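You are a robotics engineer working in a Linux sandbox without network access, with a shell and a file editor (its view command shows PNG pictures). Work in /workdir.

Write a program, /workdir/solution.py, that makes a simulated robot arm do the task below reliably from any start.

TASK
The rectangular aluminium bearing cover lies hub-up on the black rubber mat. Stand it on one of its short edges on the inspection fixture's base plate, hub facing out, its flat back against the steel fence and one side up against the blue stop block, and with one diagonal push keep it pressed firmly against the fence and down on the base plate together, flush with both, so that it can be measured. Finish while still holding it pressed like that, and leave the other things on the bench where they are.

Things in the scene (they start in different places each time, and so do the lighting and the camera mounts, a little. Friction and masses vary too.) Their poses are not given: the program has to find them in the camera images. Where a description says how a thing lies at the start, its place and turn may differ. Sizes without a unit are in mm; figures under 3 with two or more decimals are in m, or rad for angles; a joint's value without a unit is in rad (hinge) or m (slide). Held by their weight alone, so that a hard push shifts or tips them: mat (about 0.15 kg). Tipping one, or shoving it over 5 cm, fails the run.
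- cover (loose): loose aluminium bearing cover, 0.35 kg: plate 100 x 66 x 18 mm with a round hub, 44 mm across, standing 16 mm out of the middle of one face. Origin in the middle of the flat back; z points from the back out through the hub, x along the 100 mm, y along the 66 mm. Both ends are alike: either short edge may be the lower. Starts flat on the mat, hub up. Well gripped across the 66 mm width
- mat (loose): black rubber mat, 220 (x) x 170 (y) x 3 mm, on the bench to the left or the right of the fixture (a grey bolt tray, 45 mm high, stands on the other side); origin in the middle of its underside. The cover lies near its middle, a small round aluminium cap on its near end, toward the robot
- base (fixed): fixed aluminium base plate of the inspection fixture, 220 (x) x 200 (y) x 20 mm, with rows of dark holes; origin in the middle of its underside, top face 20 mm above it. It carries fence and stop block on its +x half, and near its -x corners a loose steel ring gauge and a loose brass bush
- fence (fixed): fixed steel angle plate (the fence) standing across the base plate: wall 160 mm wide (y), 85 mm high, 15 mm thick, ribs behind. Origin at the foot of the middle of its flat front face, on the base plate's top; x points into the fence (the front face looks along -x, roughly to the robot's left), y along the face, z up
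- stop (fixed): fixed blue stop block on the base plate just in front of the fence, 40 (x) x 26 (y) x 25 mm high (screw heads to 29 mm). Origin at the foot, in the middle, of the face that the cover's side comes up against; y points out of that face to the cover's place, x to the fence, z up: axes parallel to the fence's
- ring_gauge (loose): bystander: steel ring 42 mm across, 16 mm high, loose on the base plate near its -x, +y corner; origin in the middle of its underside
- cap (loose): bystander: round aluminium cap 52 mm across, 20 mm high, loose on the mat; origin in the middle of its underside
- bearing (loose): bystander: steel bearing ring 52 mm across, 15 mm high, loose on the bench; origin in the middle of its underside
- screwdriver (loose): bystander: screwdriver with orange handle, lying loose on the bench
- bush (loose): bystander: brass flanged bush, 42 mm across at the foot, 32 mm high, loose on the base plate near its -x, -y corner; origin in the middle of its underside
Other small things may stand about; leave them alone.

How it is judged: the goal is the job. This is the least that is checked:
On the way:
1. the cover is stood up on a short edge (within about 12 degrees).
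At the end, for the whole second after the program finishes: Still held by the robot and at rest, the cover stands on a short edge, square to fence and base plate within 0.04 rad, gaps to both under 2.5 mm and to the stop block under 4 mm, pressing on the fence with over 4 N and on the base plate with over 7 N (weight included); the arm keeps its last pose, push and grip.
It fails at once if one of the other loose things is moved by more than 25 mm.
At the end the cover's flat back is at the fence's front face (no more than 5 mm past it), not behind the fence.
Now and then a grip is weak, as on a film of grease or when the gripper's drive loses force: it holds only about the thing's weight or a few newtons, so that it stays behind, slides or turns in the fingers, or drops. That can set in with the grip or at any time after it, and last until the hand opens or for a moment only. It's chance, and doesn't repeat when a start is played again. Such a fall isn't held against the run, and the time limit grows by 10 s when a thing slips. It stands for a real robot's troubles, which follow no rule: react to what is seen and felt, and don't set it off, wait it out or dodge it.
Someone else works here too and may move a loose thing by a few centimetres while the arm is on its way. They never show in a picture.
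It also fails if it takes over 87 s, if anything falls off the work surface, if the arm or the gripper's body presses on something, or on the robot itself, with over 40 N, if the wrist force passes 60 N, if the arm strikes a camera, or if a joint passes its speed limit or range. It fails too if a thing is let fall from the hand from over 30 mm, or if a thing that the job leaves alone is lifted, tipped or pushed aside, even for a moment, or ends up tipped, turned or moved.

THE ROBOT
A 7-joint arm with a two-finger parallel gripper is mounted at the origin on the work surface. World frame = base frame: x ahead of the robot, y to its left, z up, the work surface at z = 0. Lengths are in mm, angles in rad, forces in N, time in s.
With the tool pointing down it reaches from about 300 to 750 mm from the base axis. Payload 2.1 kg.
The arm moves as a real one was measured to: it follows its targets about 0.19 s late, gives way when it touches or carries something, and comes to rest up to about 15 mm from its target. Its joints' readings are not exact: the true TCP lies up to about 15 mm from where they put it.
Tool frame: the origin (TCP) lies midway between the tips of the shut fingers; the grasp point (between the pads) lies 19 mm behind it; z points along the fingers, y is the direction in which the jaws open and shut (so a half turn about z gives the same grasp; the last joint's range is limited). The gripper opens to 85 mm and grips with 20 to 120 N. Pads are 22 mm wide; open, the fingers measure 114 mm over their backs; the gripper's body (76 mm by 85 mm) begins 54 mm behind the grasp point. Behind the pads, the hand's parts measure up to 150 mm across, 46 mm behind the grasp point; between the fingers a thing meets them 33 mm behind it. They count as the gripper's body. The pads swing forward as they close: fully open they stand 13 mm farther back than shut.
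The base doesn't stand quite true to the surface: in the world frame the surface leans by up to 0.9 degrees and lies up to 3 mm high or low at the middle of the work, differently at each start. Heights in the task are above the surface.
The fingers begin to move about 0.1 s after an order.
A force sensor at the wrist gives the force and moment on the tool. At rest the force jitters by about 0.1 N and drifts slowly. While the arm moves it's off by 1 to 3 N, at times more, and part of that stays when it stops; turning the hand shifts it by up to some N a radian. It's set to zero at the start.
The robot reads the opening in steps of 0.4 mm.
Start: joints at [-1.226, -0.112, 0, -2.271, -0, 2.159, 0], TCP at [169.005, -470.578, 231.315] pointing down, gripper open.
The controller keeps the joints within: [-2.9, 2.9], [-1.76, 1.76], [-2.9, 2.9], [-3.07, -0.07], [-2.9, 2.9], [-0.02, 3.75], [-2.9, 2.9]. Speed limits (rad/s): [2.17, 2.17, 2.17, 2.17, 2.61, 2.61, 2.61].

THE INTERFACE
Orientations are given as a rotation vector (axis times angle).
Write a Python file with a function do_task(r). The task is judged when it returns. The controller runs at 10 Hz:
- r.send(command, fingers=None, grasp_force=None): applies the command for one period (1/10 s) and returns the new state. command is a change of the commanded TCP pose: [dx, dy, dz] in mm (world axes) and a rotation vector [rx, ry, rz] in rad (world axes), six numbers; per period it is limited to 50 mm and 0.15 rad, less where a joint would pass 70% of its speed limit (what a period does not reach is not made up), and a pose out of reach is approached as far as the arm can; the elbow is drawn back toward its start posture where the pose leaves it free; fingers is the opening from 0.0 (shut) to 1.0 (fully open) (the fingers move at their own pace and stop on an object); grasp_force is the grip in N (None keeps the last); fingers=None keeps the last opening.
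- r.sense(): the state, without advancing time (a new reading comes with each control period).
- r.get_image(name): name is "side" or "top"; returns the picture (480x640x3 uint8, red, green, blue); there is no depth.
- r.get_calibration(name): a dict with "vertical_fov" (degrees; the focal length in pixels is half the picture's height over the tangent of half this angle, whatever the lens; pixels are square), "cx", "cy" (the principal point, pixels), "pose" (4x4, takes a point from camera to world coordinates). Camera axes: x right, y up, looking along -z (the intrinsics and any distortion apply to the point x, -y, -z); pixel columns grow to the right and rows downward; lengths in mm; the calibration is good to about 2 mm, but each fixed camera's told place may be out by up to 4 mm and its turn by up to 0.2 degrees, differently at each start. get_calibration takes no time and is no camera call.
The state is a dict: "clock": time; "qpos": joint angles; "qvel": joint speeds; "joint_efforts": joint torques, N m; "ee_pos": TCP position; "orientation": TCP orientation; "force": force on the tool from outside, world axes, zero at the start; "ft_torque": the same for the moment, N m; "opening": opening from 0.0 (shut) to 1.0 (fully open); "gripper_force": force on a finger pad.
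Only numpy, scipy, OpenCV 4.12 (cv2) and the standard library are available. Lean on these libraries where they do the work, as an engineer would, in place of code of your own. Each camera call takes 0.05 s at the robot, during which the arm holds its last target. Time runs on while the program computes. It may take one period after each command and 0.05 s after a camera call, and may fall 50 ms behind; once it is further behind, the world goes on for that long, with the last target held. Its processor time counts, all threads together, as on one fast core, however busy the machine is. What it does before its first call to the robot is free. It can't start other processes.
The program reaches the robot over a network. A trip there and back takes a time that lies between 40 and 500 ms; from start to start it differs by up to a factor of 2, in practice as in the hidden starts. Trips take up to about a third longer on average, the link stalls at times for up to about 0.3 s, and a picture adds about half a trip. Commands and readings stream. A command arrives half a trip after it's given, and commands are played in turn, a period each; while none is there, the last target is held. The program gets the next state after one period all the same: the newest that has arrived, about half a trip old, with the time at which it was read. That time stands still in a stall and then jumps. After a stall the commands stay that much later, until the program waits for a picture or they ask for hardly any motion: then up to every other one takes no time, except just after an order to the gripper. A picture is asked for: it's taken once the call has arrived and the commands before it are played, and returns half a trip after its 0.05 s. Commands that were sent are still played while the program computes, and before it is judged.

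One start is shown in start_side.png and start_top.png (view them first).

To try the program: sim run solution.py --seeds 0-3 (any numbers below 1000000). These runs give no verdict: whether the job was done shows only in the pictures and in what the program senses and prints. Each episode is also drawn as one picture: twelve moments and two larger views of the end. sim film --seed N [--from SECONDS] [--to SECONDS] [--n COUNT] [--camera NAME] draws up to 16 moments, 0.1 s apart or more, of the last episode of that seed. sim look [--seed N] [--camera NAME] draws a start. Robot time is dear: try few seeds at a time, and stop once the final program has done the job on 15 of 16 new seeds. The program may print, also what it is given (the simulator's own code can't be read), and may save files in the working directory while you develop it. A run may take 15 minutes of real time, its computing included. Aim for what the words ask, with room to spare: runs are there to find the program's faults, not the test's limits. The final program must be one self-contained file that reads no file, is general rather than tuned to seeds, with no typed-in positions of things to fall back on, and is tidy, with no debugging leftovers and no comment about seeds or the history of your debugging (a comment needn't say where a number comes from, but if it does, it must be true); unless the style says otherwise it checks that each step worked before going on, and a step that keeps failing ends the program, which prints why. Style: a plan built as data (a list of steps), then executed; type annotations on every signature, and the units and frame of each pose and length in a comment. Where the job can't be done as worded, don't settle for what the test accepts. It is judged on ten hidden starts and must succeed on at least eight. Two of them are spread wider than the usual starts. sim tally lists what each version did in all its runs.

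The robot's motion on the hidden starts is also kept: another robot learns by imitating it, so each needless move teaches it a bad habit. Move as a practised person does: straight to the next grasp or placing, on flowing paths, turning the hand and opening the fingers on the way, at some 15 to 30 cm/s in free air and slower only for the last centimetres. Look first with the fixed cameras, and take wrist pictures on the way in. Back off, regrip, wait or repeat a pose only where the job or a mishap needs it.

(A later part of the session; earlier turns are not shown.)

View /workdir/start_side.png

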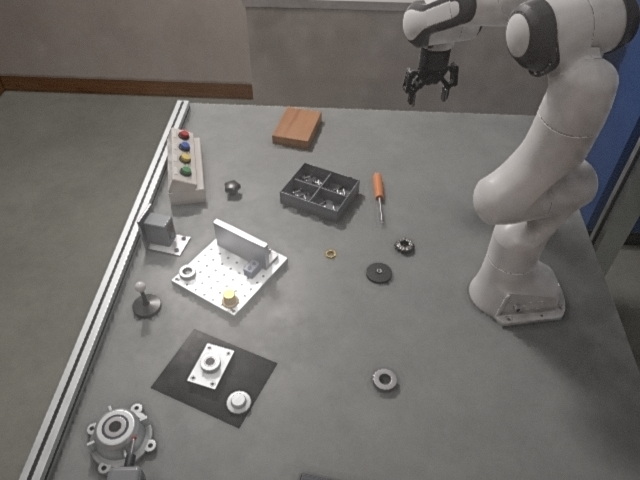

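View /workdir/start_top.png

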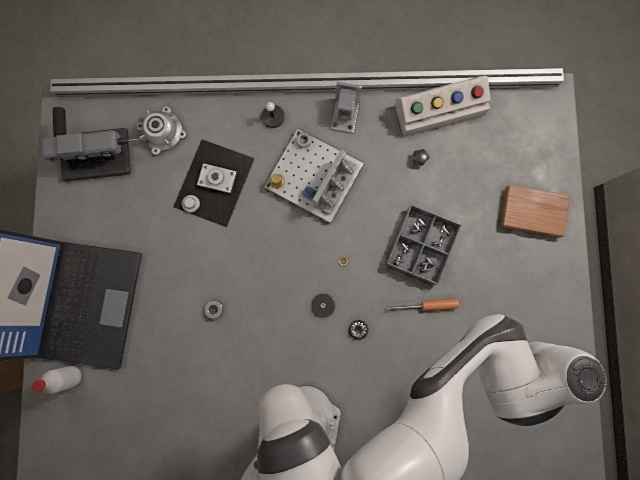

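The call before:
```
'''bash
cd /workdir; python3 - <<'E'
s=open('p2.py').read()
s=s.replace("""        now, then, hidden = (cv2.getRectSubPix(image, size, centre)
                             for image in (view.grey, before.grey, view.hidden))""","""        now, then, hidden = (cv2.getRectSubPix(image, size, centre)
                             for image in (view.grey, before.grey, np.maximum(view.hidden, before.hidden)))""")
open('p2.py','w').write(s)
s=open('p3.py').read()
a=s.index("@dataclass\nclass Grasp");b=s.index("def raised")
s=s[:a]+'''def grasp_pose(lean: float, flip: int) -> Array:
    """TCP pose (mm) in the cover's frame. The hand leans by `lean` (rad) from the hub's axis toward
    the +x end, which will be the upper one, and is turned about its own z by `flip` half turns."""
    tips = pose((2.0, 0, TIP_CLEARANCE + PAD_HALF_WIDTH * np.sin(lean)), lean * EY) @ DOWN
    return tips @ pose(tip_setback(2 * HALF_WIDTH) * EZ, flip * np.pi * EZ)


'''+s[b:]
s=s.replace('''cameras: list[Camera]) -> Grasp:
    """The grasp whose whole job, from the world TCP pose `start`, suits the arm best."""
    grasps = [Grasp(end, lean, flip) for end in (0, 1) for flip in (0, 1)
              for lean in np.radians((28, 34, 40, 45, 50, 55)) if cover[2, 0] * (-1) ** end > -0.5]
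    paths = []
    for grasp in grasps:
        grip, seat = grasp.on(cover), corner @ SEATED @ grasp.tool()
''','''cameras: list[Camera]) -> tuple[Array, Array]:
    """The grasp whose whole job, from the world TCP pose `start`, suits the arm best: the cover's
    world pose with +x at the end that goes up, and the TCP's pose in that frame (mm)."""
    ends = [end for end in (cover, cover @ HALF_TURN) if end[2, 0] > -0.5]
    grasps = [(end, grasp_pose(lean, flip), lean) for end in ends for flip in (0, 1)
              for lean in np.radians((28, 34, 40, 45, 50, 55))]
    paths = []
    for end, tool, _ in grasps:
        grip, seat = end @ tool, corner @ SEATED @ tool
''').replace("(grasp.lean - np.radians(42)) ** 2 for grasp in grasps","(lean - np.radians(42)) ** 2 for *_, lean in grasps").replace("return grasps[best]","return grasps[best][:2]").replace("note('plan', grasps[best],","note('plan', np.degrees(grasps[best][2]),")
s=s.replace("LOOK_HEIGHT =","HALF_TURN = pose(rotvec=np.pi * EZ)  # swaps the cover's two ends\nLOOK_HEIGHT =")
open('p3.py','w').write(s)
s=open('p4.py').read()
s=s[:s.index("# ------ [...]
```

```text
seed 3: ran (87.78 s, 1.57 s of it while the program computed)
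  peaks (forces smoothed over 0.04 s; joint_speed as a share of its limit): {'wrist_N': 30.56, 'joint_speed': 0.45}
  printed:
    Trouble at 'press': the cover would not settle flush in the corner; recovering.
    Trouble at 'press': the cover would not settle flush in the corner; recovering.
    Stopped at 'press': the cover would not settle flush in the corner.
    data/r_1799214874495524239
0.0 == survey
1.1 cover 0.66 [ 319.3  -330.67    2.56] corner [461.78 -12.68  20.57]
1.1 == reach
1.2 plan 45.00 [8.13 8.56 8.99] [0.62 0.75] 0.26 [-1.02  0.73  0.11 -1.73  0.15  1.71  0.23] [ 0.06  0.48  0.23 -2.03 -0.78  1.87  2.64]
3.1 == aim
4.3 hand [-0.33  0.09  3.01] [1.18 2.1  2.14]
4.3 cover 0.65 [-0.   -0.13  0.   -0.    0.   -0.  ]
4.3 == straddle
6.5 touch -4.46 [  1.06   0.77 -13.53   0.01   0.01  -0.01] [ 3.59  2.31  1.34  0.01 -0.01 -0.01]
6.5 error [-0.35  2.73  7.46]
7.3 == close
8.0 grip 62.67 123.07 [ 4.6   2.63  0.27  0.12 -0.95 -0.62]
8.0 == carry
12.7 hand [-3.36 -0.95  6.52] [1.68 1.53 4.98]
12.7 == seat
14.4    0 [ -1.4   1.7   7.9 275.8 131.6 -43.6] [ 0.48 -0.98  7.94  0.1  -1.56  0.62]
14.7    3 [  -2.7    2.9    9.   311.7  228.8 -163.4] [ 0.97 -3.6   7.49  1.41 -0.87  1.27]
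14.9    6 [  -3.     3.4    9.1 -118.4  273.4 -127.9] [ 0.97 -3.74  7.49  1.82 -0.94  1.29]
15.3    9 [  -3.1    4.3    8.2 -144.4  260.5 -147.7] [ 1.09 -3.98  7.66  2.23 -0.94  0.93]
15.5    12 [  -3.2    4.9    7.1 -119.3  242.9 -149.3] [ 1.14 -4.08  7.71  2.43 -0.84  0.75]
15.7 seated [ 1.33 -4.15  7.75  2.51 -0.64  0.49]
15.7 == press
15.7    0 [  -3.2    5.2    6.4  -93.2  213.3 -152.3] [ 1.33 -4.15  7.75  2.51 -0.64  0.49]
16.0    3 [  -3.1    6.6    4.1   34.9  146.8 -163.9] [ 1.41 -4.04  7.62  1.96 -0.1   0.41]
16.3    6 [  -3.5    7.6    2.3  241.2    8.6 -152.4] [ 1.41 -3.92  7.47  1.39  0.43  0.42]
16.6    9 [ -5.    7.4   2.  544.3 -24.7 -31.7] [ 1.61 -3.9   7.47  1.15  0.62  0.36]
16.9    12 [  -9.8    6.4    3.4  640.9 -178.9   77.6] [ 1.89 -3.74  7.58  0.83  0.93  0.27]
17.2    15 [ -13.1    5.1    5.8  678.2 -234.5  219.8] [ 2.   -3.68  7.52  0.67  1.12  0.18]
17.5    18 [ -16.7    4.5   11.2  416.2 -251.8   95.8] [ 2.24 -3.71  7.41  0.8   0.94  0.27]
17.8    21 [ -20.1    3.8   17.5  253.9 -149.  -340. ] [ 2.35 -3.84  7.28  0.97  0.46  0.4 ]
18.1    24 [ -19.9    3.4   20.6   65.    -7.9 -346.1] [ 2.36 -4.02  7.15  1.47 -0.2   0.43]
18.4    27 [ -20.5    4.9   25.2 -635.2  185.6 -762.5] [ 2.4  -4.11  7.13  1.73 -0.86  0.68]
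18.6    30 [ -20.3    6.    25.6 -748.5  370.9 -733. ] [ 2.54 -4.15  7.2   1.82 -1.77  0.67]
19.0    33 [ -19.8    5.4   24.9 -603.1  567.1 -569.3] [ 2.73 -4.16  7.34  1.8  -2.96  0.39]
19.3    36 [-18.3   4.   22.5  58.8 675.1 537.4] [ 2.59 -4.08  7.4   1.28 -3.48 -0.9 ]
19.5    39 [-17.7   3.8  20.2 676.7 662.8 648.3] [ 1.84 -3.8   7.54  0.68 -3.21 -3.26]
19.9    42 [-17.5   4.3  17.9 863.1 505.7 572.6] [ 1.19 -2.77  8.08 -1.26 -2.82 -5.19]
20.2    45 [-17.3   4.8  17.1 907.2 462.6 467. ] [ 1.34 -2.4   8.32 -2.03 -2.68 -4.71]
20.5    48 [-16.6   5.5  16.8 935.4 433.7 438.3] [ 1.28 -2.38  8.32 -2.12 -2.68 -4.6 ]
20.8    51 [-15.8   5.2  16.6 797.1 513.1 398. ] [ 1.65 -2.48  8.27 -1.83 -2.76 -3.34]
21.1    54 [-15.6   4.8  16.5 570.4 512.9 374.5] [ 2.37 -3.04  7.95 -0.74 -2.75 -1.01]
21.4    57 [-15.7   4.5  16.5 375.4 534.7 271.8] [ 2.68 -4.07  7.45  1.36 -2.83  0.14]
21.7 FAIL the cover would not settle flush in the corner
21.7 == lay_down
30.6 == back_off
32.4 == search
34.4 search 0.66 [ 327.14 -333.16    1.14] [-0.01  0.    1.  ]
34.4 == reach
34.4 plan 45.00 [6.85 7.51 7.89] [0.62 0.74] 0.26 [-1.01  0.74  0.1  -1.71  0.17  1.7   0.23] [ 0.07  0.47  0.22 -2.03 -0.78  1.87  2.64]
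35.0 == aim
36.2 hand [-0.35 -2.16  2.16] [1.01 1.92 2.01]
36.2 cover 0.66 [-0.22  0.   -0.   -0.    0.    0.  ]
36.2 == straddle
38.3 touch -3.78 [ -2.36   2.08 -12.89   0.     0.01  -0.  ] [-0.36  0.56  0.44  0.01 -0.02  0.01]
38.3 error [-0.36 -0.12  5.93]
39.2 == close
39.9 grip 62.67 123.73 [ 4.34  0.56  0.53  1.16 -1.55  0.6 ]
39.9 == carry
44.7 hand [-3.3  -1.81  5.17] [1.7  1.57 4.99]
44.7 == seat
46.4    0 [ -0.5   1.5   5.1 196.1 108.3  16.7] [ 1.19 -3.34  2.5  -0.31 -1.14  0.34]
46.7    3 [ -1.6   3.9   6.1 -70.  179.8 -49.2] [ 2.19 -3.83  2.48  0.72 -0.5   1.2 ]
47.0    6 [  -1.8    4.     6.3 -127.5  211.5  -95.4] [ 2.63 -3.93  2.66  1.17 -0.83  1.51]
47.3    9 [  -2.2    4.8    5.9 -135.8  222.4    3.4] [ 2.81 -4.16  2.74  1.53 -0.93  1.34]
47.5 seated [ 2.9  -4.18  2.79  1.57 -0.9   1.24]
47.5 == press
47.5    0 [ -2.3   5.2   5.2 -69.7 232.6 120.3] [ 2.9  -4.18  2.79  1.57 -0.9   1.24]
47.8    3 [ -2.8   6.3   4.2  70.5 207.2  73.8] [ 3.09 -4.17  2.66  1.14 -0.54  1.13]
48.1    6 [ -3.7   7.4   3.4 134.5 145.5  -4.3] [ 3.35 -4.    2.42  0.39 -0.03  1.24]
48.5    9 [ -6.8   7.2   3.2 218.5  -0.4  36.5] [ 3.67 -3.82  2.3  -0.16  0.32  1.34]
48.7    12 [-11.1   4.9   4.4 542.7 -64.8 298.5] [ 3.93 -3.76  2.3  -0.35  0.52  1.2 ]
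49.0    15 [-14.    4.5   8.4 489.9 -82.7 230.9] [ 3.98 -3.8   2.22 -0.35  0.56  1.24]
49.3    18 [-17.4   4.2  14.5 322.  -24.8 -63.9] [ 4.2  -3.83  2.09 -0.27  0.19  1.42]
49.6    21 [ -19.2    4.5   18.   109.7   85.7 -565.3] [ 4.24 -3.89  2.08 -0.16 -0.29  1.66]
49.9    24 [ -19.5    4.9   20.5 -219.4  235.  -805.5] [ 4.22 -3.9   2.04 -0.01 -0.86  1.98]
50.2    27 [ -19.6    5.3   21.9 -425.5  337.  -758.9] [ 4.26 -3.95  2.07  0.1  -1.19  2.04]
50.5    30 [ -19.1    5.    22.6 -436.   341.3 -162.8] [ 4.37 -4.01  2.02  0.11 -0.9   1.22]
50.8    33 [-18.2   3.6  21.9 254.5 276.3 641.4] [ 4.   -3.96  2.01 -0.31 -0.62 -0.27]
51.1    36 [-18.2   3.2  20.5 813.1 182.3 693.4] [ 3.39 -3.76  2.1  -0.75 -0.47 -2.27]
51.4    39 [-17.8   3.6  19.6 941.7 169.6 521.4] [ 3.2  -3.21  2.43 -1.92 -0.58 -2.71]
51.7    42 [-16.5   4.9  17.4 903.5 202.7 448. ] [ 3.3  -3.19  2.56 -2.14 -0.78 -2.33]
52.0    45 [-15.7   6.3  16.5 733.  411.7 361.1] [ 3.86 -3.28  2.58 -1.99 -1.86 -0.87]
52.3    48 [-15.3   4.7  18.1 692.5 647.2 373.6] [ 4.49 -3.66  2.41 -1.04 -2.88  1.  ]
52.6    51 [ -16.5    5.8   18.4  -98.2  673.9 -261.3] [ 4.56 -4.06  2.22  0.19 -2.59  1.5 ]
52.9    54 [ -17.3    6.    19.3 -578.   676.5 -612.1] [ 4.4  -4.31  2.5   1.24 -2.45  1.93]
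53.2    57 [ -18.3    5.7   18.8 -619.3  448.  -673.4] [ 4.16 -4.64  2.84  2.55 -1.58  2.56]
53.5 FAIL the cover would not settle flush in the corner
53.5 == lay_down
62.8 == back_off
65.0 == search
66.9 search 0.66 [ 334.43 -336.15    1.21] [-0.01  0.    1.  ]
66.9 == reach
66.9 plan 45.00 [6.84 7.24 7.96] [0.62 0.73] 0.26 [-1.    0.76  0.1  -1.67  0.17  1.68  0.24] [ 0.08  0.47  0.21 -2.03 -0.78  1.87  2.64]
67.5 == aim
68.8 hand [-0.4   0.02  3.16] [1.07 1.99 2.13]
68.8 cover 0.66 [ 0.05  0.05  0.    0.   -0.   -0.  ]
68.8 == straddle
70.8 touch -2.47 [  0.13   0.5  -11.56   0.     0.02  -0.01] [-1.32  0.09  1.18  0.   -0.01  0.01]
70.8 error [-0.4   1.36  5.63]
71.7 == close
72.4 grip 65.03 33.05 [ 4.75  1.52 -0.72  0.65 -1.04  0.1 ]
72.4 == carry
77.2 hand [-3.47 -1.17  4.92] [1.69 1.5  5.03]
77.2 == seat
78.9    0 [ -0.9   1.6   6.8 240.4 190.1  -6.7] [-0.52 -1.14  6.05  0.16 -1.37  0.22]
79.2    3 [ -2.7   3.    8.4  -4.6 240.4 -70.5] [ 0.32 -3.9   5.81  1.36 -0.75  1.19]
79.5    6 [  -3.4    3.5    8.9 -193.9  254.6 -119.9] [ 0.38 -4.05  5.94  1.75 -0.91  1.19]
79.8    9 [  -3.5    4.3    8.1 -173.4  274.   -44.2] [ 0.42 -4.3   6.06  2.16 -0.89  1.04]
80.0 seated [ 0.5  -4.29  6.09  2.1  -0.76  0.99]
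80.0 == press
80.0    0 [ -3.4   5.    6.7 -85.2 230.7  49.9] [ 0.5  -4.29  6.09  2.1  -0.76  0.99]
80.3    3 [ -3.4   6.    5.   90.3 148.7  83.8] [ 0.55 -4.2   5.89  1.46 -0.21  1.01]
80.6    6 [ -3.8   7.3   2.9 308.2   5.3  30.7] [ 0.49 -4.03  5.76  0.84  0.37  1.05]
80.9    9 [  -6.8    6.6    2.7  611.8 -114.8  152.8] [ 0.75 -4.    5.8   0.58  0.58  0.96]
81.2    12 [ -10.9    5.4    4.   690.5 -177.5  237.4] [ 0.96 -3.9   5.83  0.37  0.76  0.89]
81.5    15 [ -13.6    4.7    7.2  543.6 -227.5  190.8] [ 1.14 -3.87  5.78  0.38  0.79  0.92]
81.8    18 [ -17.3    4.4   13.7  311.6 -154.2 -333.7] [ 1.29 -3.98  5.6   0.58  0.27  1.19]
82.1    21 [ -18.5    4.7   18.    33.8  -13.7 -548.8] [ 1.32 -4.09  5.53  0.97 -0.34  1.29]
82.4    24 [ -18.6    4.9   21.5 -381.1  210.6 -708.3] [ 1.31 -4.15  5.48  1.14 -0.95  1.61]
82.7    27 [ -19.4    5.    23.5 -594.5  292.5 -674.2] [ 1.44 -4.2   5.55  1.35 -1.52  1.7 ]
83.0    30 [ -19.     4.4   23.1 -351.9  414.1 -102.4] [ 1.64 -4.26  5.58  1.17 -2.16  0.77]
83.3    33 [-18.5   3.6  21.8 217.9 381.8 720.9] [ 1.26 -4.14  5.61  0.67 -2.36 -1.04]
83.6    36 [-18.1   3.4  20.1 842.1 393.2 672.8] [ 0.53 -3.76  5.8  -0.1  -2.23 -3.42]
83.9    39 [-18.1   3.6  19.2 958.4 315.3 548. ] [ 0.51 -3.37  6.01 -0.88 -2.27 -3.36]
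84.2    42 [-17.    5.   17.6 939.3 364.5 436.7] [ 0.68 -3.25  6.17 -1.29 -2.44 -2.84]
84.5    45 [-15.7   6.6  16.  760.5 549.1 341.4] [ 1.1  -3.35  6.24 -1.11 -3.41 -1.52]
84.8    48 [-15.    5.   17.6 716.9 750.2 362. ] [ 1.7  -3.66  6.08 -0.43 -4.35  0.3 ]
85.1    51 [ -15.9    6.    17.9  -20.   783.  -211.7] [ 1.83 -4.26  5.81  1.18 -4.09  1.09]
85.3    54 [ -17.     5.9   18.6 -482.5  700.6 -542.6] [ 1.72 -4.52  6.03  2.14 -3.7   1.31]
85.6    57 [ -17.9    5.4   19.1 -552.5  582.5 -618.6] [ 1.56 -4.98  6.36  3.53 -2.82  1.78]
86.0 FAIL the cover would not settle flush in the corner
seed 4: ran (80.73 s, 1.47 s of it while the program computed)
  peaks (forces smoothed over 0.04 s; joint_speed as a share of its limit): {'wrist_N': 29.26, 'joint_speed': 0.45}
  printed:
    Trouble at 'press': the cover would not settle flush in the corner; recovering.
    Trouble at 'press': the cover would not settle flush in the corner; recovering.
    Stopped at 'press': the fingers slid along the cover.
    data/r_1799214870210936355
0.0 == survey
1.4 cover 0.66 [ 542.82 -413.      0.98] corner [539.58 -87.2   18.95]
1.4 == reach
1.5 plan 28.00 [ 8.61  9.98 10.02] [0.68 0.93] 0.46 [-0.89  1.04  0.16 -1.13  0.24  1.82  0.78] [ 0.34  0.95 -0.24 -1.37 -0.58  1.52  2.44]
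4.2 == aim
5.7 hand [-1.62 -4.18 -9.15] [1.34 3.06 2.7 ]
5.7 cover 0.65 [ 0.12  0.16 -0.    0.    0.    0.  ]
5.7 == straddle
7.9 touch -5.22 [ -1.04   1.57 -15.43   0.01   0.01  -0.01] [ 6.38  3.08  1.62  0.01 -0.03 -0.01]
7.9 error [-2.48  0.23 -3.91]
8.8 == close
9.4 grip 62.27 123.26 [ 1.28  1.26  2.69  0.75 -0.31 -0.42]
9.4 == carry
13.7 hand [-3.9  -1.02 -4.28] [2.04 1.64 4.82]
13.7 == seat
15.4    0 [ -0.8   3.3   2.1 145.3 101.5 -72.6] [-1.17 -2.34  0.17 -0.19 -2.06  0.45]
15.7    3 [  -1.8    5.9    3.4   72.1  155.7 -109.9] [ 1.14 -2.73  0.11  0.59 -1.1   1.42]
15.9 seated [ 1.9  -2.73  0.2   0.74 -1.18  1.69]
15.9 == press
15.9    0 [  -2.     6.1    3.4   67.7  129.1 -138.4] [ 1.9  -2.73  0.2   0.74 -1.18  1.69]
16.2    3 [ -1.9   6.    3.3 100.7 123.8 -96.3] [ 3.11 -2.81  0.25  0.88 -1.62  1.87]
16.6    6 [  -2.6    6.4    3.2   69.4  163.9 -144.9] [ 3.47 -2.87  0.34  1.02 -1.63  1.78]
16.9    9 [  -6.9    6.6    4.9  -21.   204.3 -288.5] [ 4.36 -2.9   0.35  1.12 -1.43  1.31]
17.2    12 [ -12.2    6.     7.1 -104.3  197.4 -183.9] [ 4.59 -2.93  0.3   1.18 -1.26  1.07]
17.4    15 [ -16.     6.1   10.9 -135.7  174.  -160.8] [ 4.72 -3.02  0.15  1.15 -1.26  1.05]
17.7    18 [ -19.7    6.5   15.1  -90.7  207.6 -192.5] [ 4.84 -3.12 -0.05  1.05 -1.26  1.04]
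18.0    21 [ -22.5    7.2   17.8  -86.   211.2 -429.2] [ 4.9  -3.03 -0.17  0.72 -1.22  1.14]
18.4    24 [ -22.4    7.    18.7  -86.3  172.5 -599.3] [ 4.86 -2.83 -0.44  0.08 -1.    1.2 ]
18.6    27 [ -21.5    5.2   20.3  111.7  207.4 -425.9] [ 4.73 -2.73 -0.5  -0.13 -0.8   1.1 ]
18.9    30 [-19.9   3.4  20.5 427.2 212.8 116. ] [ 4.75 -2.72 -0.52 -0.3  -0.77  0.83]
19.2    33 [-18.6   2.5  19.9 680.5 235.  624. ] [ 4.59 -2.68 -0.45 -0.44 -1.04  0.16]
19.5    36 [-17.6   2.7  18.9 656.3 220.  660.3] [ 4.3  -2.6  -0.43 -0.46 -1.1  -0.86]
19.9    39 [-16.9   3.2  18.3 571.  215.9 591.6] [ 4.2  -2.6  -0.41 -0.44 -1.09 -0.92]
20.2    42 [-15.5   5.3  16.7 531.2 234.  471.2] [ 4.2  -2.76 -0.42 -0.35 -1.31 -0.69]
20.4    45 [-15.1   6.5  18.4  69.1 386.4 214.1] [ 4.51 -2.81 -0.4   0.05 -2.16  0.33]
20.8    48 [ -15.6    7.5   19.  -338.   434.9 -433.2] [ 4.56 -2.86 -0.37  0.27 -2.46  1.7 ]
21.0    51 [ -16.6    7.3   19.3 -335.3  459.2 -670.2] [ 4.21 -2.83 -0.29  0.55 -2.48  2.86]
21.4    54 [ -17.6    6.8   19.1 -301.6  458.4 -674.6] [ 4.16 -2.79 -0.24  0.61 -2.43  3.23]
21.7    57 [ -18.8    6.3   18.8 -335.1  444.8 -740.6] [ 4.25 -2.72 -0.18  0.63 -2.45  3.22]
21.9 FAIL the cover would not settle flush in the corner
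21.9 == lay_down
30.6 == back_off
32.4 == search
34.2 search 0.62 [ 538.17 -413.9    -0.49] [ 0.01 -0.    1.  ]
34.2 == reach
34.2 plan 28.00 [ 6.92  8.73 41.06] [0.69 0.94] 0.46 [-0.89  1.04  0.16 -1.12  0.22  1.81  0.76] [ 0.34  0.95 -0.24 -1.37 -0.58  1.52  2.44]
34.8 == aim
36.3 hand [-0.96 -3.24 -7.14] [1.07 2.1  2.05]
36.3 cover 0.63 [-0.08  0.14  0.    0.   -0.   -0.  ]
36.3 == straddle
38.4 touch -1.81 [ -2.71   0.85 -12.01   0.01   0.01  -0.  ] [ 3.79  1.24  0.55  0.01 -0.03  0.  ]
38.4 error [-1.02 -2.23 -5.32]
39.4 == close
40.0 grip 62.27 124.43 [ 2.28  1.2   1.81  0.94 -0.39  0.94]
40.0 == carry
44.5 hand [-2.98 -2.04 -5.95] [1.93 1.45 4.75]
44.5 == seat
46.2    0 [ -0.2   2.4   0.4 138.8  59.3  28.1] [-1.47 -1.07 -1.36 -0.79 -1.98  0.53]
46.5    3 [ -1.5   6.    1.9 133.5  61.7 -48.3] [ 1.76 -1.57 -2.71  0.42 -0.77  1.58]
46.8    6 [  -2.     6.5    2.1  135.2   87.5 -103.8] [ 2.3  -1.68 -2.59  0.81 -0.68  2.07]
46.9 seated [ 2.59 -1.68 -2.57  0.86 -0.79  2.13]
46.9 == press
46.9    0 [  -2.2    6.6    2.1  139.3   67.9 -104.3] [ 2.59 -1.68 -2.57  0.86 -0.79  2.13]
47.2    3 [  -2.7    7.     2.7   92.4  149.1 -176. ] [ 3.67 -1.74 -2.53  0.97 -1.16  2.27]
47.5    6 [  -3.3    7.1    2.7   93.3   99.3 -181.2] [ 3.68 -1.84 -2.53  1.1  -1.2   2.32]
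47.8    9 [  -6.2    7.1    4.1   29.5  171.1 -266.6] [ 4.2  -1.84 -2.46  1.23 -1.05  2.01]
48.1    12 [ -12.1    6.9    6.3  -80.6  107.9 -401. ] [ 4.61 -1.86 -2.5   1.31 -0.83  1.66]
48.4    15 [ -16.3    7.3    9.8 -201.8   92.7 -536. ] [ 4.7  -1.97 -2.64  1.31 -0.7   1.5 ]
48.6    18 [ -20.     7.2   14.  -214.1   92.5 -560. ] [ 4.79 -2.02 -2.78  1.3  -0.68  1.45]
49.0    21 [ -23.1    5.7   20.  -248.3  147.1 -406.1] [ 4.85 -1.96 -3.1   1.12 -0.53  1.32]
49.3    24 [ -22.7    4.4   21.  -152.5  138.7    3.1] [ 4.89 -1.71 -3.34  0.27 -0.49  1.15]
49.6    27 [-21.8   3.8  21.4  36.3 279.7 505.3] [ 4.88 -1.45 -3.52 -0.82 -1.44  0.63]
49.9    30 [-20.3   3.   20.7 481.5 372.7 749.7] [ 4.56 -1.43 -3.45 -0.96 -1.98 -0.39]
50.2    33 [-18.6   3.2  19.7 706.1 443.  664.6] [ 4.47 -1.38 -3.35 -1.11 -2.28 -0.67]
50.5    36 [-17.6   3.8  19.2 830.7 433.  523.9] [ 4.38 -1.39 -3.34 -1.32 -2.31 -0.57]
50.8    39 [-16.4   5.1  18.6 897.7 427.3 480.1] [ 4.3  -1.42 -3.35 -1.4  -2.31 -0.51]
51.1    42 [-14.2   5.9  18.5 669.3 556.1 223.2] [ 4.66 -1.5  -3.32 -1.07 -3.44  1.01]
51.4    45 [ -15.1    7.2   18.1  204.2  530.9 -687.7] [ 4.51 -1.49 -3.35 -0.75 -3.04  2.12]
51.7    48 [ -15.5    7.4   18.3 -326.4  508.  -692.2] [ 4.04 -1.42 -3.26 -0.1  -2.98  3.72]
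52.0    51 [ -16.3    6.9   18.5 -502.3  536.5 -644.4] [ 3.77 -1.68 -2.83  1.26 -2.77  4.62]
52.3    54 [ -17.8    4.9   17.8 -581.2  442.8 -634.5] [ 3.93 -1.73 -2.7   1.76 -2.64  4.39]
52.6    57 [ -19.2    4.2   18.1 -600.3  390.2 -610.1] [ 4.18 -1.7  -2.71  1.78 -2.14  3.74]
52.9 FAIL the cover would not settle flush in the corner
52.9 == lay_down
61.7 == back_off
63.4 == search
65.2 search 0.63 [ 532.46 -416.24   -0.45] [ 0.01 -0.    1.  ]
65.2 == reach
65.3 plan 28.00 [ 6.97  9.06 21.45] [0.7  0.94] 0.46 [-0.89  1.04  0.16 -1.12  0.22  1.8   0.73] [ 0.34  0.95 -0.24 -1.37 -0.58  1.52  2.44]
65.9 == aim
67.2 hand [-1.11 -4.   -8.27] [1.49 2.56 2.36]
67.2 cover 0.64 [ 0.11 -0.13 -0.    0.    0.   -0.  ]
67.2 == straddle
69.4 touch -2.83 [ -1.86   0.88 -13.04   0.01   0.01  -0.01] [ 3.55  1.    1.04  0.   -0.02  0.  ]
69.4 error [-1.73 -1.89 -5.43]
70.2 == close
71.0 grip 62.27 123.09 [ 2.25  0.53  3.1   0.63 -0.45  0.14]
71.0 == carry
75.3 hand [-3.33 -1.32 -5.93] [1.97 1.5  4.76]
75.3 == seat
77.1    0 [ -0.8   2.3   0.6 111.3 -10.8  -4.2] [-1.66 -1.63 -1.45 -1.06 -2.33  0.38]
77.4    3 [ -1.3   5.6   2.  104.6  77.3 -78.7] [ 2.81 -2.36 -2.21  0.51 -0.94  1.47]
77.7    6 [  -1.7    6.5    2.4  116.   112.8 -117.1] [ 3.57 -2.51 -1.72  0.98 -0.6   1.9 ]
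77.9 seated [ 3.62 -2.56 -1.63  1.11 -0.82  2.15]
77.9 == press
77.9    0 [  -2.3    6.8    2.5  111.6   41.  -162.3] [ 3.62 -2.56 -1.63  1.11 -0.82  2.15]
78.2    3 [  -3.4    7.2    3.    99.6   79.  -189.9] [ 3.67 -2.61 -1.56  1.24 -1.01  2.36]
78.5    6 [  -4.3    7.4    3.1   89.4   28.1 -213.3] [ 3.81 -2.67 -1.51  1.36 -0.97  2.28]
78.8    9 [  -6.     7.2    3.4  115.5  -34.9 -175.5] [ 6.02 -2.63 -1.49  1.41 -1.14  1.89]
78.9 FAIL the fingers slid along the cover
seed 5: ran (39.24 s, 0.31 s of it while the program computed)
  peaks (forces smoothed over 0.04 s; joint_speed as a share of its limit): {'wrist_N': 26.61, 'joint_speed': 0.47}
  printed:
    Trouble at 'press': the fingers slid along the cover; recovering.
    Trouble at 'press': the fingers slid along the cover; recovering.
    Stopped at 'press': the cover would not settle flush in the corner.
    data/r_1799214811516049282
0.0 == survey
1.1 cover 0.77 [574.15 333.73   5.85] corner [582.24 -31.06  19.6 ]
1.1 == reach
1.2 plan 28.00 [22.25 34.94 37.88] [3.7  1.45] 0.59 [ 0.52  0.61 -0.1  -2.05 -1.14  3.12  1.31] [ 0.42  1.08 -0.26 -1.13 -0.56  1.45 -0.78]
6.1 == aim
7.0 hand [ 4.86 -0.87 -0.08] [1.99 2.99 4.19]
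7.0 cover 0.52 [ 0.27  0.06 -0.    0.   -0.    0.01]
7.0 == straddle
8.9 touch -1.76 [  0.26   0.46 -11.99   0.     0.    -0.  ] [ 6.14  6.58  1.48  0.01 -0.02  0.01]
8.9 error [ 4.47 -0.3   1.69]
9.6 == close
10.3 grip 62.27 123.69 [-9.17 -1.2   3.42 -0.49  2.08  0.9 ]
10.3 == carry
14.3 hand [-2.38 -2.9  -0.59] [2.06 1.73 4.96]
14.3 == seat
15.9    0 [  -2.2    6.5    5.   -13.5   34.8 -141.4] [-1.63 -0.84  0.23  1.07  1.12  2.64]
15.9 seated [-1.63 -0.84  0.23  1.07  1.12  2.64]
15.9 == press
15.9    0 [  -2.2    6.5    5.   -13.5   34.8 -141.4] [-1.63 -0.84  0.23  1.07  1.12  2.64]
16.1    3 [  -2.6    8.4    6.1   -8.9  139.8 -179.3] [ 0.23 -0.94  0.33  1.53  1.35  3.13]
16.5    6 [  -2.8    8.4    5.7   -3.3  115.1 -179.9] [ 2.86 -0.87  0.41  1.64  0.83  3.17]
16.5 FAIL the fingers slid along the cover
16.5 == let_stand
18.0 == straddle
19.6 touch -5.58 [ -5.34 -14.95   0.2   -0.    -0.01  -0.  ] [-2.28  0.54  2.92 -0.01  0.02 -0.01]
19.6 error [ 1.46  1.49 -6.17]
20.2 == close
20.8 grip 63.06 125.97 [ 0.57  1.22  2.74  0.32  0.33 -0.22]
20.8 == carry
22.1 hand [-1.66  0.16 -7.19] [2.07 1.73 4.86]
22.1 == seat
23.5    0 [ -1.9   6.3   4.8 190.2 195.7 -78.9] [-0.11 -1.47 -1.22  0.1   0.62  0.42]
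23.6 seated [ 0.15 -1.53 -1.18  0.26  0.93  0.58]
23.6 == press
23.6    0 [  -2.4    7.5    5.3  114.5  207.3 -147.8] [ 0.15 -1.53 -1.18  0.26  0.93  0.58]
23.9    3 [  -2.5    8.4    5.3  133.2  156.5 -203.3] [ 1.18 -1.61 -1.16  0.42  1.1   0.75]
24.2    6 [  -2.6    8.4    5.2  145.6  204.2 -180.5] [ 2.42 -1.59 -1.12  0.42  0.91  0.63]
24.3 FAIL the fingers slid along the cover
24.3 == let_stand
25.7 == straddle
27.4 touch -2.01 [ -6.08 -10.66  -1.49   0.     0.    -0.01] [-0.22  0.05  3.18 -0.    0.02  0.  ]
27.4 error [-0.26  1.74 -9.09]
28.2 == close
28.8 grip 63.06 125.05 [-0.19  1.1  -1.63  0.11  0.84 -0.1 ]
28.8 == carry
30.0 hand [-0.29  1.16 -9.16] [2.07 1.75 4.73]
30.0 == seat
31.4    0 [  -1.1    6.3    3.9  190.7  125.4 -183.1] [ 1.35 -0.61 -0.23  0.35  0.27  0.11]
31.6 seated [ 1.34 -0.75 -0.2   0.68  0.92  0.48]
31.6 == press
31.6    0 [  -2.3    8.2    4.3  145.9   62.  -238.5] [ 1.34 -0.75 -0.2   0.68  0.92  0.48]
31.9    3 [  -3.1    8.7    4.5  126.2  -16.9 -250.3] [ 1.22 -0.79 -0.16  0.91  0.94  0.94]
32.2    6 [  -4.2    8.4    4.6  109.7   -5.8 -263.6] [ 1.35 -0.78 -0.09  0.98  0.93  0.88]
32.5    9 [  -9.2    7.3    5.6   -0.3  -35.1 -377.6] [ 1.64 -0.67  0.02  1.05  0.89  0.82]
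32.8    12 [ -14.4    6.2    7.6 -114.  -100.7 -502.5] [ 1.93 -0.66 -0.05  1.07  0.87  0.77]
33.1    15 [ -18.1    6.3   11.  -201.4 -102.5 -639.9] [ 2.05 -0.76 -0.28  1.04  0.84  0.75]
33.4    18 [ -21.5    6.1   16.2 -310.   -26.1 -748. ] [ 2.24 -0.75 -0.35  1.03  0.65  0.63]
33.7    21 [ -22.1    5.8   16.7 -383.6  274.8 -615.9] [ 2.85 -0.92 -0.18  1.03 -0.99 -1.01]
33.9    24 [-19.8   3.8  17.2 -54.6 626.  544.1] [ 2.92 -0.68 -0.2   0.27 -1.97 -1.51]
34.3    27 [-19.6   2.8  17.7 505.9 782.  736.4] [ 2.17 -0.58 -0.18 -0.29 -2.49 -4.04]
34.6    30 [-18.4   2.7  18.1 737.4 801.2 597. ] [ 2.   -0.52 -0.14 -0.61 -2.61 -4.46]
34.9    33 [-17.2   3.9  18.5 844.1 772.8 463.2] [ 1.91 -0.49 -0.22 -0.75 -2.56 -4.35]
35.2    36 [-16.    3.3  19.5 850.8 552.  410.6] [ 1.95 -0.48 -0.4  -0.89 -1.36 -3.42]
35.5    39 [-15.2   3.7  19.  629.8 308.2 348.8] [ 2.47 -0.54 -0.67 -0.49 -0.29 -1.36]
35.8    42 [ -17.1    6.3   18.3 -237.9    5.2 -542.8] [ 2.29 -0.71 -0.78  0.29  0.9  -0.47]
36.1    45 [ -17.9    7.1   18.2 -556.6 -160.5 -660.4] [ 1.93 -0.98 -0.54  1.32  1.07  0.55]
36.5    48 [ -18.6    7.4   18.1 -541.9 -159.7 -662. ] [ 1.93 -1.05 -0.44  1.57  1.09  0.67]
36.7    51 [ -19.3    7.4   17.3 -514.2 -175.1 -663.5] [ 2.08 -1.03 -0.33  1.57  1.    0.58]
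37.0    54 [ -20.1    6.5   16.2 -216.9  173.7 -571.2] [ 2.78 -1.03 -0.2   1.09 -0.75 -0.96]
37.2    57 [-19.2   3.8  16.2 351.8 482.6 369.7] [ 2.89 -0.59 -0.35 -0.15 -1.44 -1.3 ]
37.6 FAIL the cover would not settle flush in the corner
seed 6: ran (39.18 s, 0.33 s of it while the program computed)
  peaks (forces smoothed over 0.04 s; joint_speed as a share of its limit): {'wrist_N': 28.75, 'joint_speed': 0.42}
  printed:
    Trouble at 'press': the fingers slid along the cover; recovering.
    Trouble at 'press': the fingers slid along the cover; recovering.
    Stopped at 'press': the fingers slid along the cover.
    data/r_1799214817449576889
0.0 == survey
1.2 cover 0.77 [653.86 215.45   3.83] corner [448.92 -23.2   21.8 ]
1.2 == reach
1.3 plan 34.00 [7.79 7.83 7.9 ] [1.33 0.59] 0.70 [-0.31  0.76  0.61 -2.01  0.54  3.05 -1.43] [ 0.45  0.6  -0.17 -1.92 -0.62  1.75 -0.54]
5.8 == aim
6.9 hand [-0.44  1.78  1.8 ] [1.4  3.03 3.92]
7.0 cover 0.74 [ 0.11  0.16 -0.    0.   -0.    0.  ]
7.0 == straddle
8.8 touch 1.80 [-0.47  0.68 -8.07  0.01  0.   -0.  ] [ 8.74  3.71  1.39  0.   -0.02  0.  ]
8.8 error [-0.04  0.6  -0.  ]
9.5 == close
10.2 grip 62.67 118.48 [-6.92  4.22  1.05  1.48  1.14  0.39]
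10.2 == carry
13.9 hand [-2.48 -2.66 -0.55] [1.46 1.48 5.01]
13.9 == seat
15.5    0 [ -0.8   4.6   1.4 181.9 -44.6  73.4] [ 0.15 -1.11  4.85 -0.71 -1.56 -0.22]
15.9    3 [ -1.9   6.    5.7 -30.   41.1 -58.4] [ 2.21 -1.61  4.71  0.56 -1.98  0.92]
16.0 seated [ 2.39 -1.66  4.77  0.76 -1.88  1.1 ]
16.0 == press
16.0    0 [  -2.3    6.8    6.1  -71.1   37.5 -108.9] [ 2.39 -1.66  4.77  0.76 -1.88  1.1 ]
16.3    3 [  -2.3    6.7    6.2  -72.2   81.5 -125.4] [ 3.22 -1.71  4.75  0.96 -2.03  1.32]
16.6    6 [  -3.     6.9    6.3  -74.4  105.8 -100.5] [ 3.6  -1.77  4.8   1.12 -2.21  1.51]
16.9    9 [ -5.    6.4   5.6 -83.7  40.9 -65.6] [ 3.94 -1.73  4.88  1.21 -2.33  1.6 ]
17.1    12 [ -9.4   4.9   6.  -44.7  16.5  88.2] [ 4.21 -1.68  4.98  1.2  -2.38  1.64]
17.5    15 [-13.9   4.    7.4   8.1 -61.1 -44.6] [ 5.74 -1.51  4.18  0.7  -2.32  1.86]
17.6 FAIL the fingers slid along the cover
17.6 == let_stand
19.6 == straddle
21.4 touch -4.49 [ -1.92 -14.74   0.92  -0.02  -0.01  -0.01] [-3.21  0.81  3.55  0.01  0.01 -0.01]
21.4 error [-0.19  1.24 -6.03]
22.2 == close
22.9 grip 64.64 27.61 [ 2.33 -0.21  2.7   0.01  1.59 -0.21]
22.9 == carry
24.5 hand [-0.57 -1.57 -6.15] [1.48 1.52 5.04]
24.5 == seat
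25.8    0 [ -0.7   6.9   2.2 331.5  39.3 -23.3] [-1.84  0.5   0.75 -0.72 -1.33 -0.41]
26.2    3 [ -1.8   8.8   4.  279.2 120.1 -49.9] [-1.04 -0.    0.55  0.12 -0.37  0.17]
26.3 seated [-0.97 -0.02  0.57  0.2  -0.24  0.25]
26.3 == press
26.3    0 [ -2.1   9.2   4.1 229.  120.4 -96.9] [-0.97 -0.02  0.57  0.2  -0.24  0.25]
26.5    3 [  -2.5    9.6    4.3  184.    78.5 -150. ] [-0.91 -0.01  0.61  0.25 -0.21  0.28]
26.9    6 [  -2.5    9.6    4.3  187.3  118.3 -170.4] [-0.27 -0.08  0.61  0.34 -0.36  0.28]
27.2    9 [ -3.8   8.7   4.3 157.4  92.1 -32.9] [ 4.44 -0.02  0.65  0.31 -0.86 -0.18]
27.2 FAIL the fingers slid along the cover
27.2 == let_stand
28.9 == straddle
30.7 touch -2.21 [ -7.41 -10.02   0.01  -0.     0.01  -0.02] [-0.16 -0.85  1.   -0.    0.01  0.01]
30.7 error [ 0.58  0.34 -8.61]
31.5 == close
32.1 grip 63.85 72.43 [-0.45  3.01  1.03  1.44  0.86 -0.59]
32.1 == carry
33.7 hand [-1.18 -1.86 -8.76] [1.6  1.64 5.  ]
33.7 == seat
35.0    0 [ -0.4   6.8   2.  334.4  54.7 -24.2] [-0.55  0.13  0.46 -0.42 -1.05 -0.64]
35.4    3 [ -1.7   8.3   3.8 386.5  79.9 -43.5] [ 0.38 -0.29  0.2   0.36 -0.34 -0.15]
35.6 seated [ 0.39 -0.32  0.2   0.37 -0.27 -0.06]
35.6 == press
35.6    0 [ -2.1   9.1   3.8 277.6  16.2 -98.2] [ 0.39 -0.32  0.2   0.37 -0.27 -0.06]
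35.9    3 [ -2.3   8.9   4.  295.4  48.1 -74.7] [ 0.67 -0.31  0.22  0.4  -0.35 -0.03]
36.1    6 [ -2.5   8.8   3.8 265.9  37.7 -67.7] [ 1.59 -0.3   0.26  0.41 -0.49 -0.1 ]
36.4    9 [ -4.7   8.    4.3 196.8  41.9  27.8] [ 3.34 -0.25  0.27  0.41 -0.65 -0.26]
36.7    12 [ -9.6   6.3   6.3 153.3  14.9 144.7] [ 3.62 -0.17  0.31  0.43 -0.66 -0.31]
37.0    15 [-12.9   5.5   9.4 132.9  18.4 197.1] [ 3.75 -0.25  0.21  0.41 -0.68 -0.3 ]
37.3    18 [-17.1   4.4  14.2 114.7  36.2 217.1] [ 3.9  -0.2   0.17  0.41 -0.73 -0.22]
37.3 FAIL the fingers slid along the cover
seed 3 drawn, picture: /workdir/pics/film_24_3.png
seed 4 drawn, picture: /workdir/pics/film_24_4.png
seed 5 drawn, picture: /workdir/pics/film_24_5.png
seed 6 drawn, picture: /workdir/pics/film_24_6.png
4 run
```

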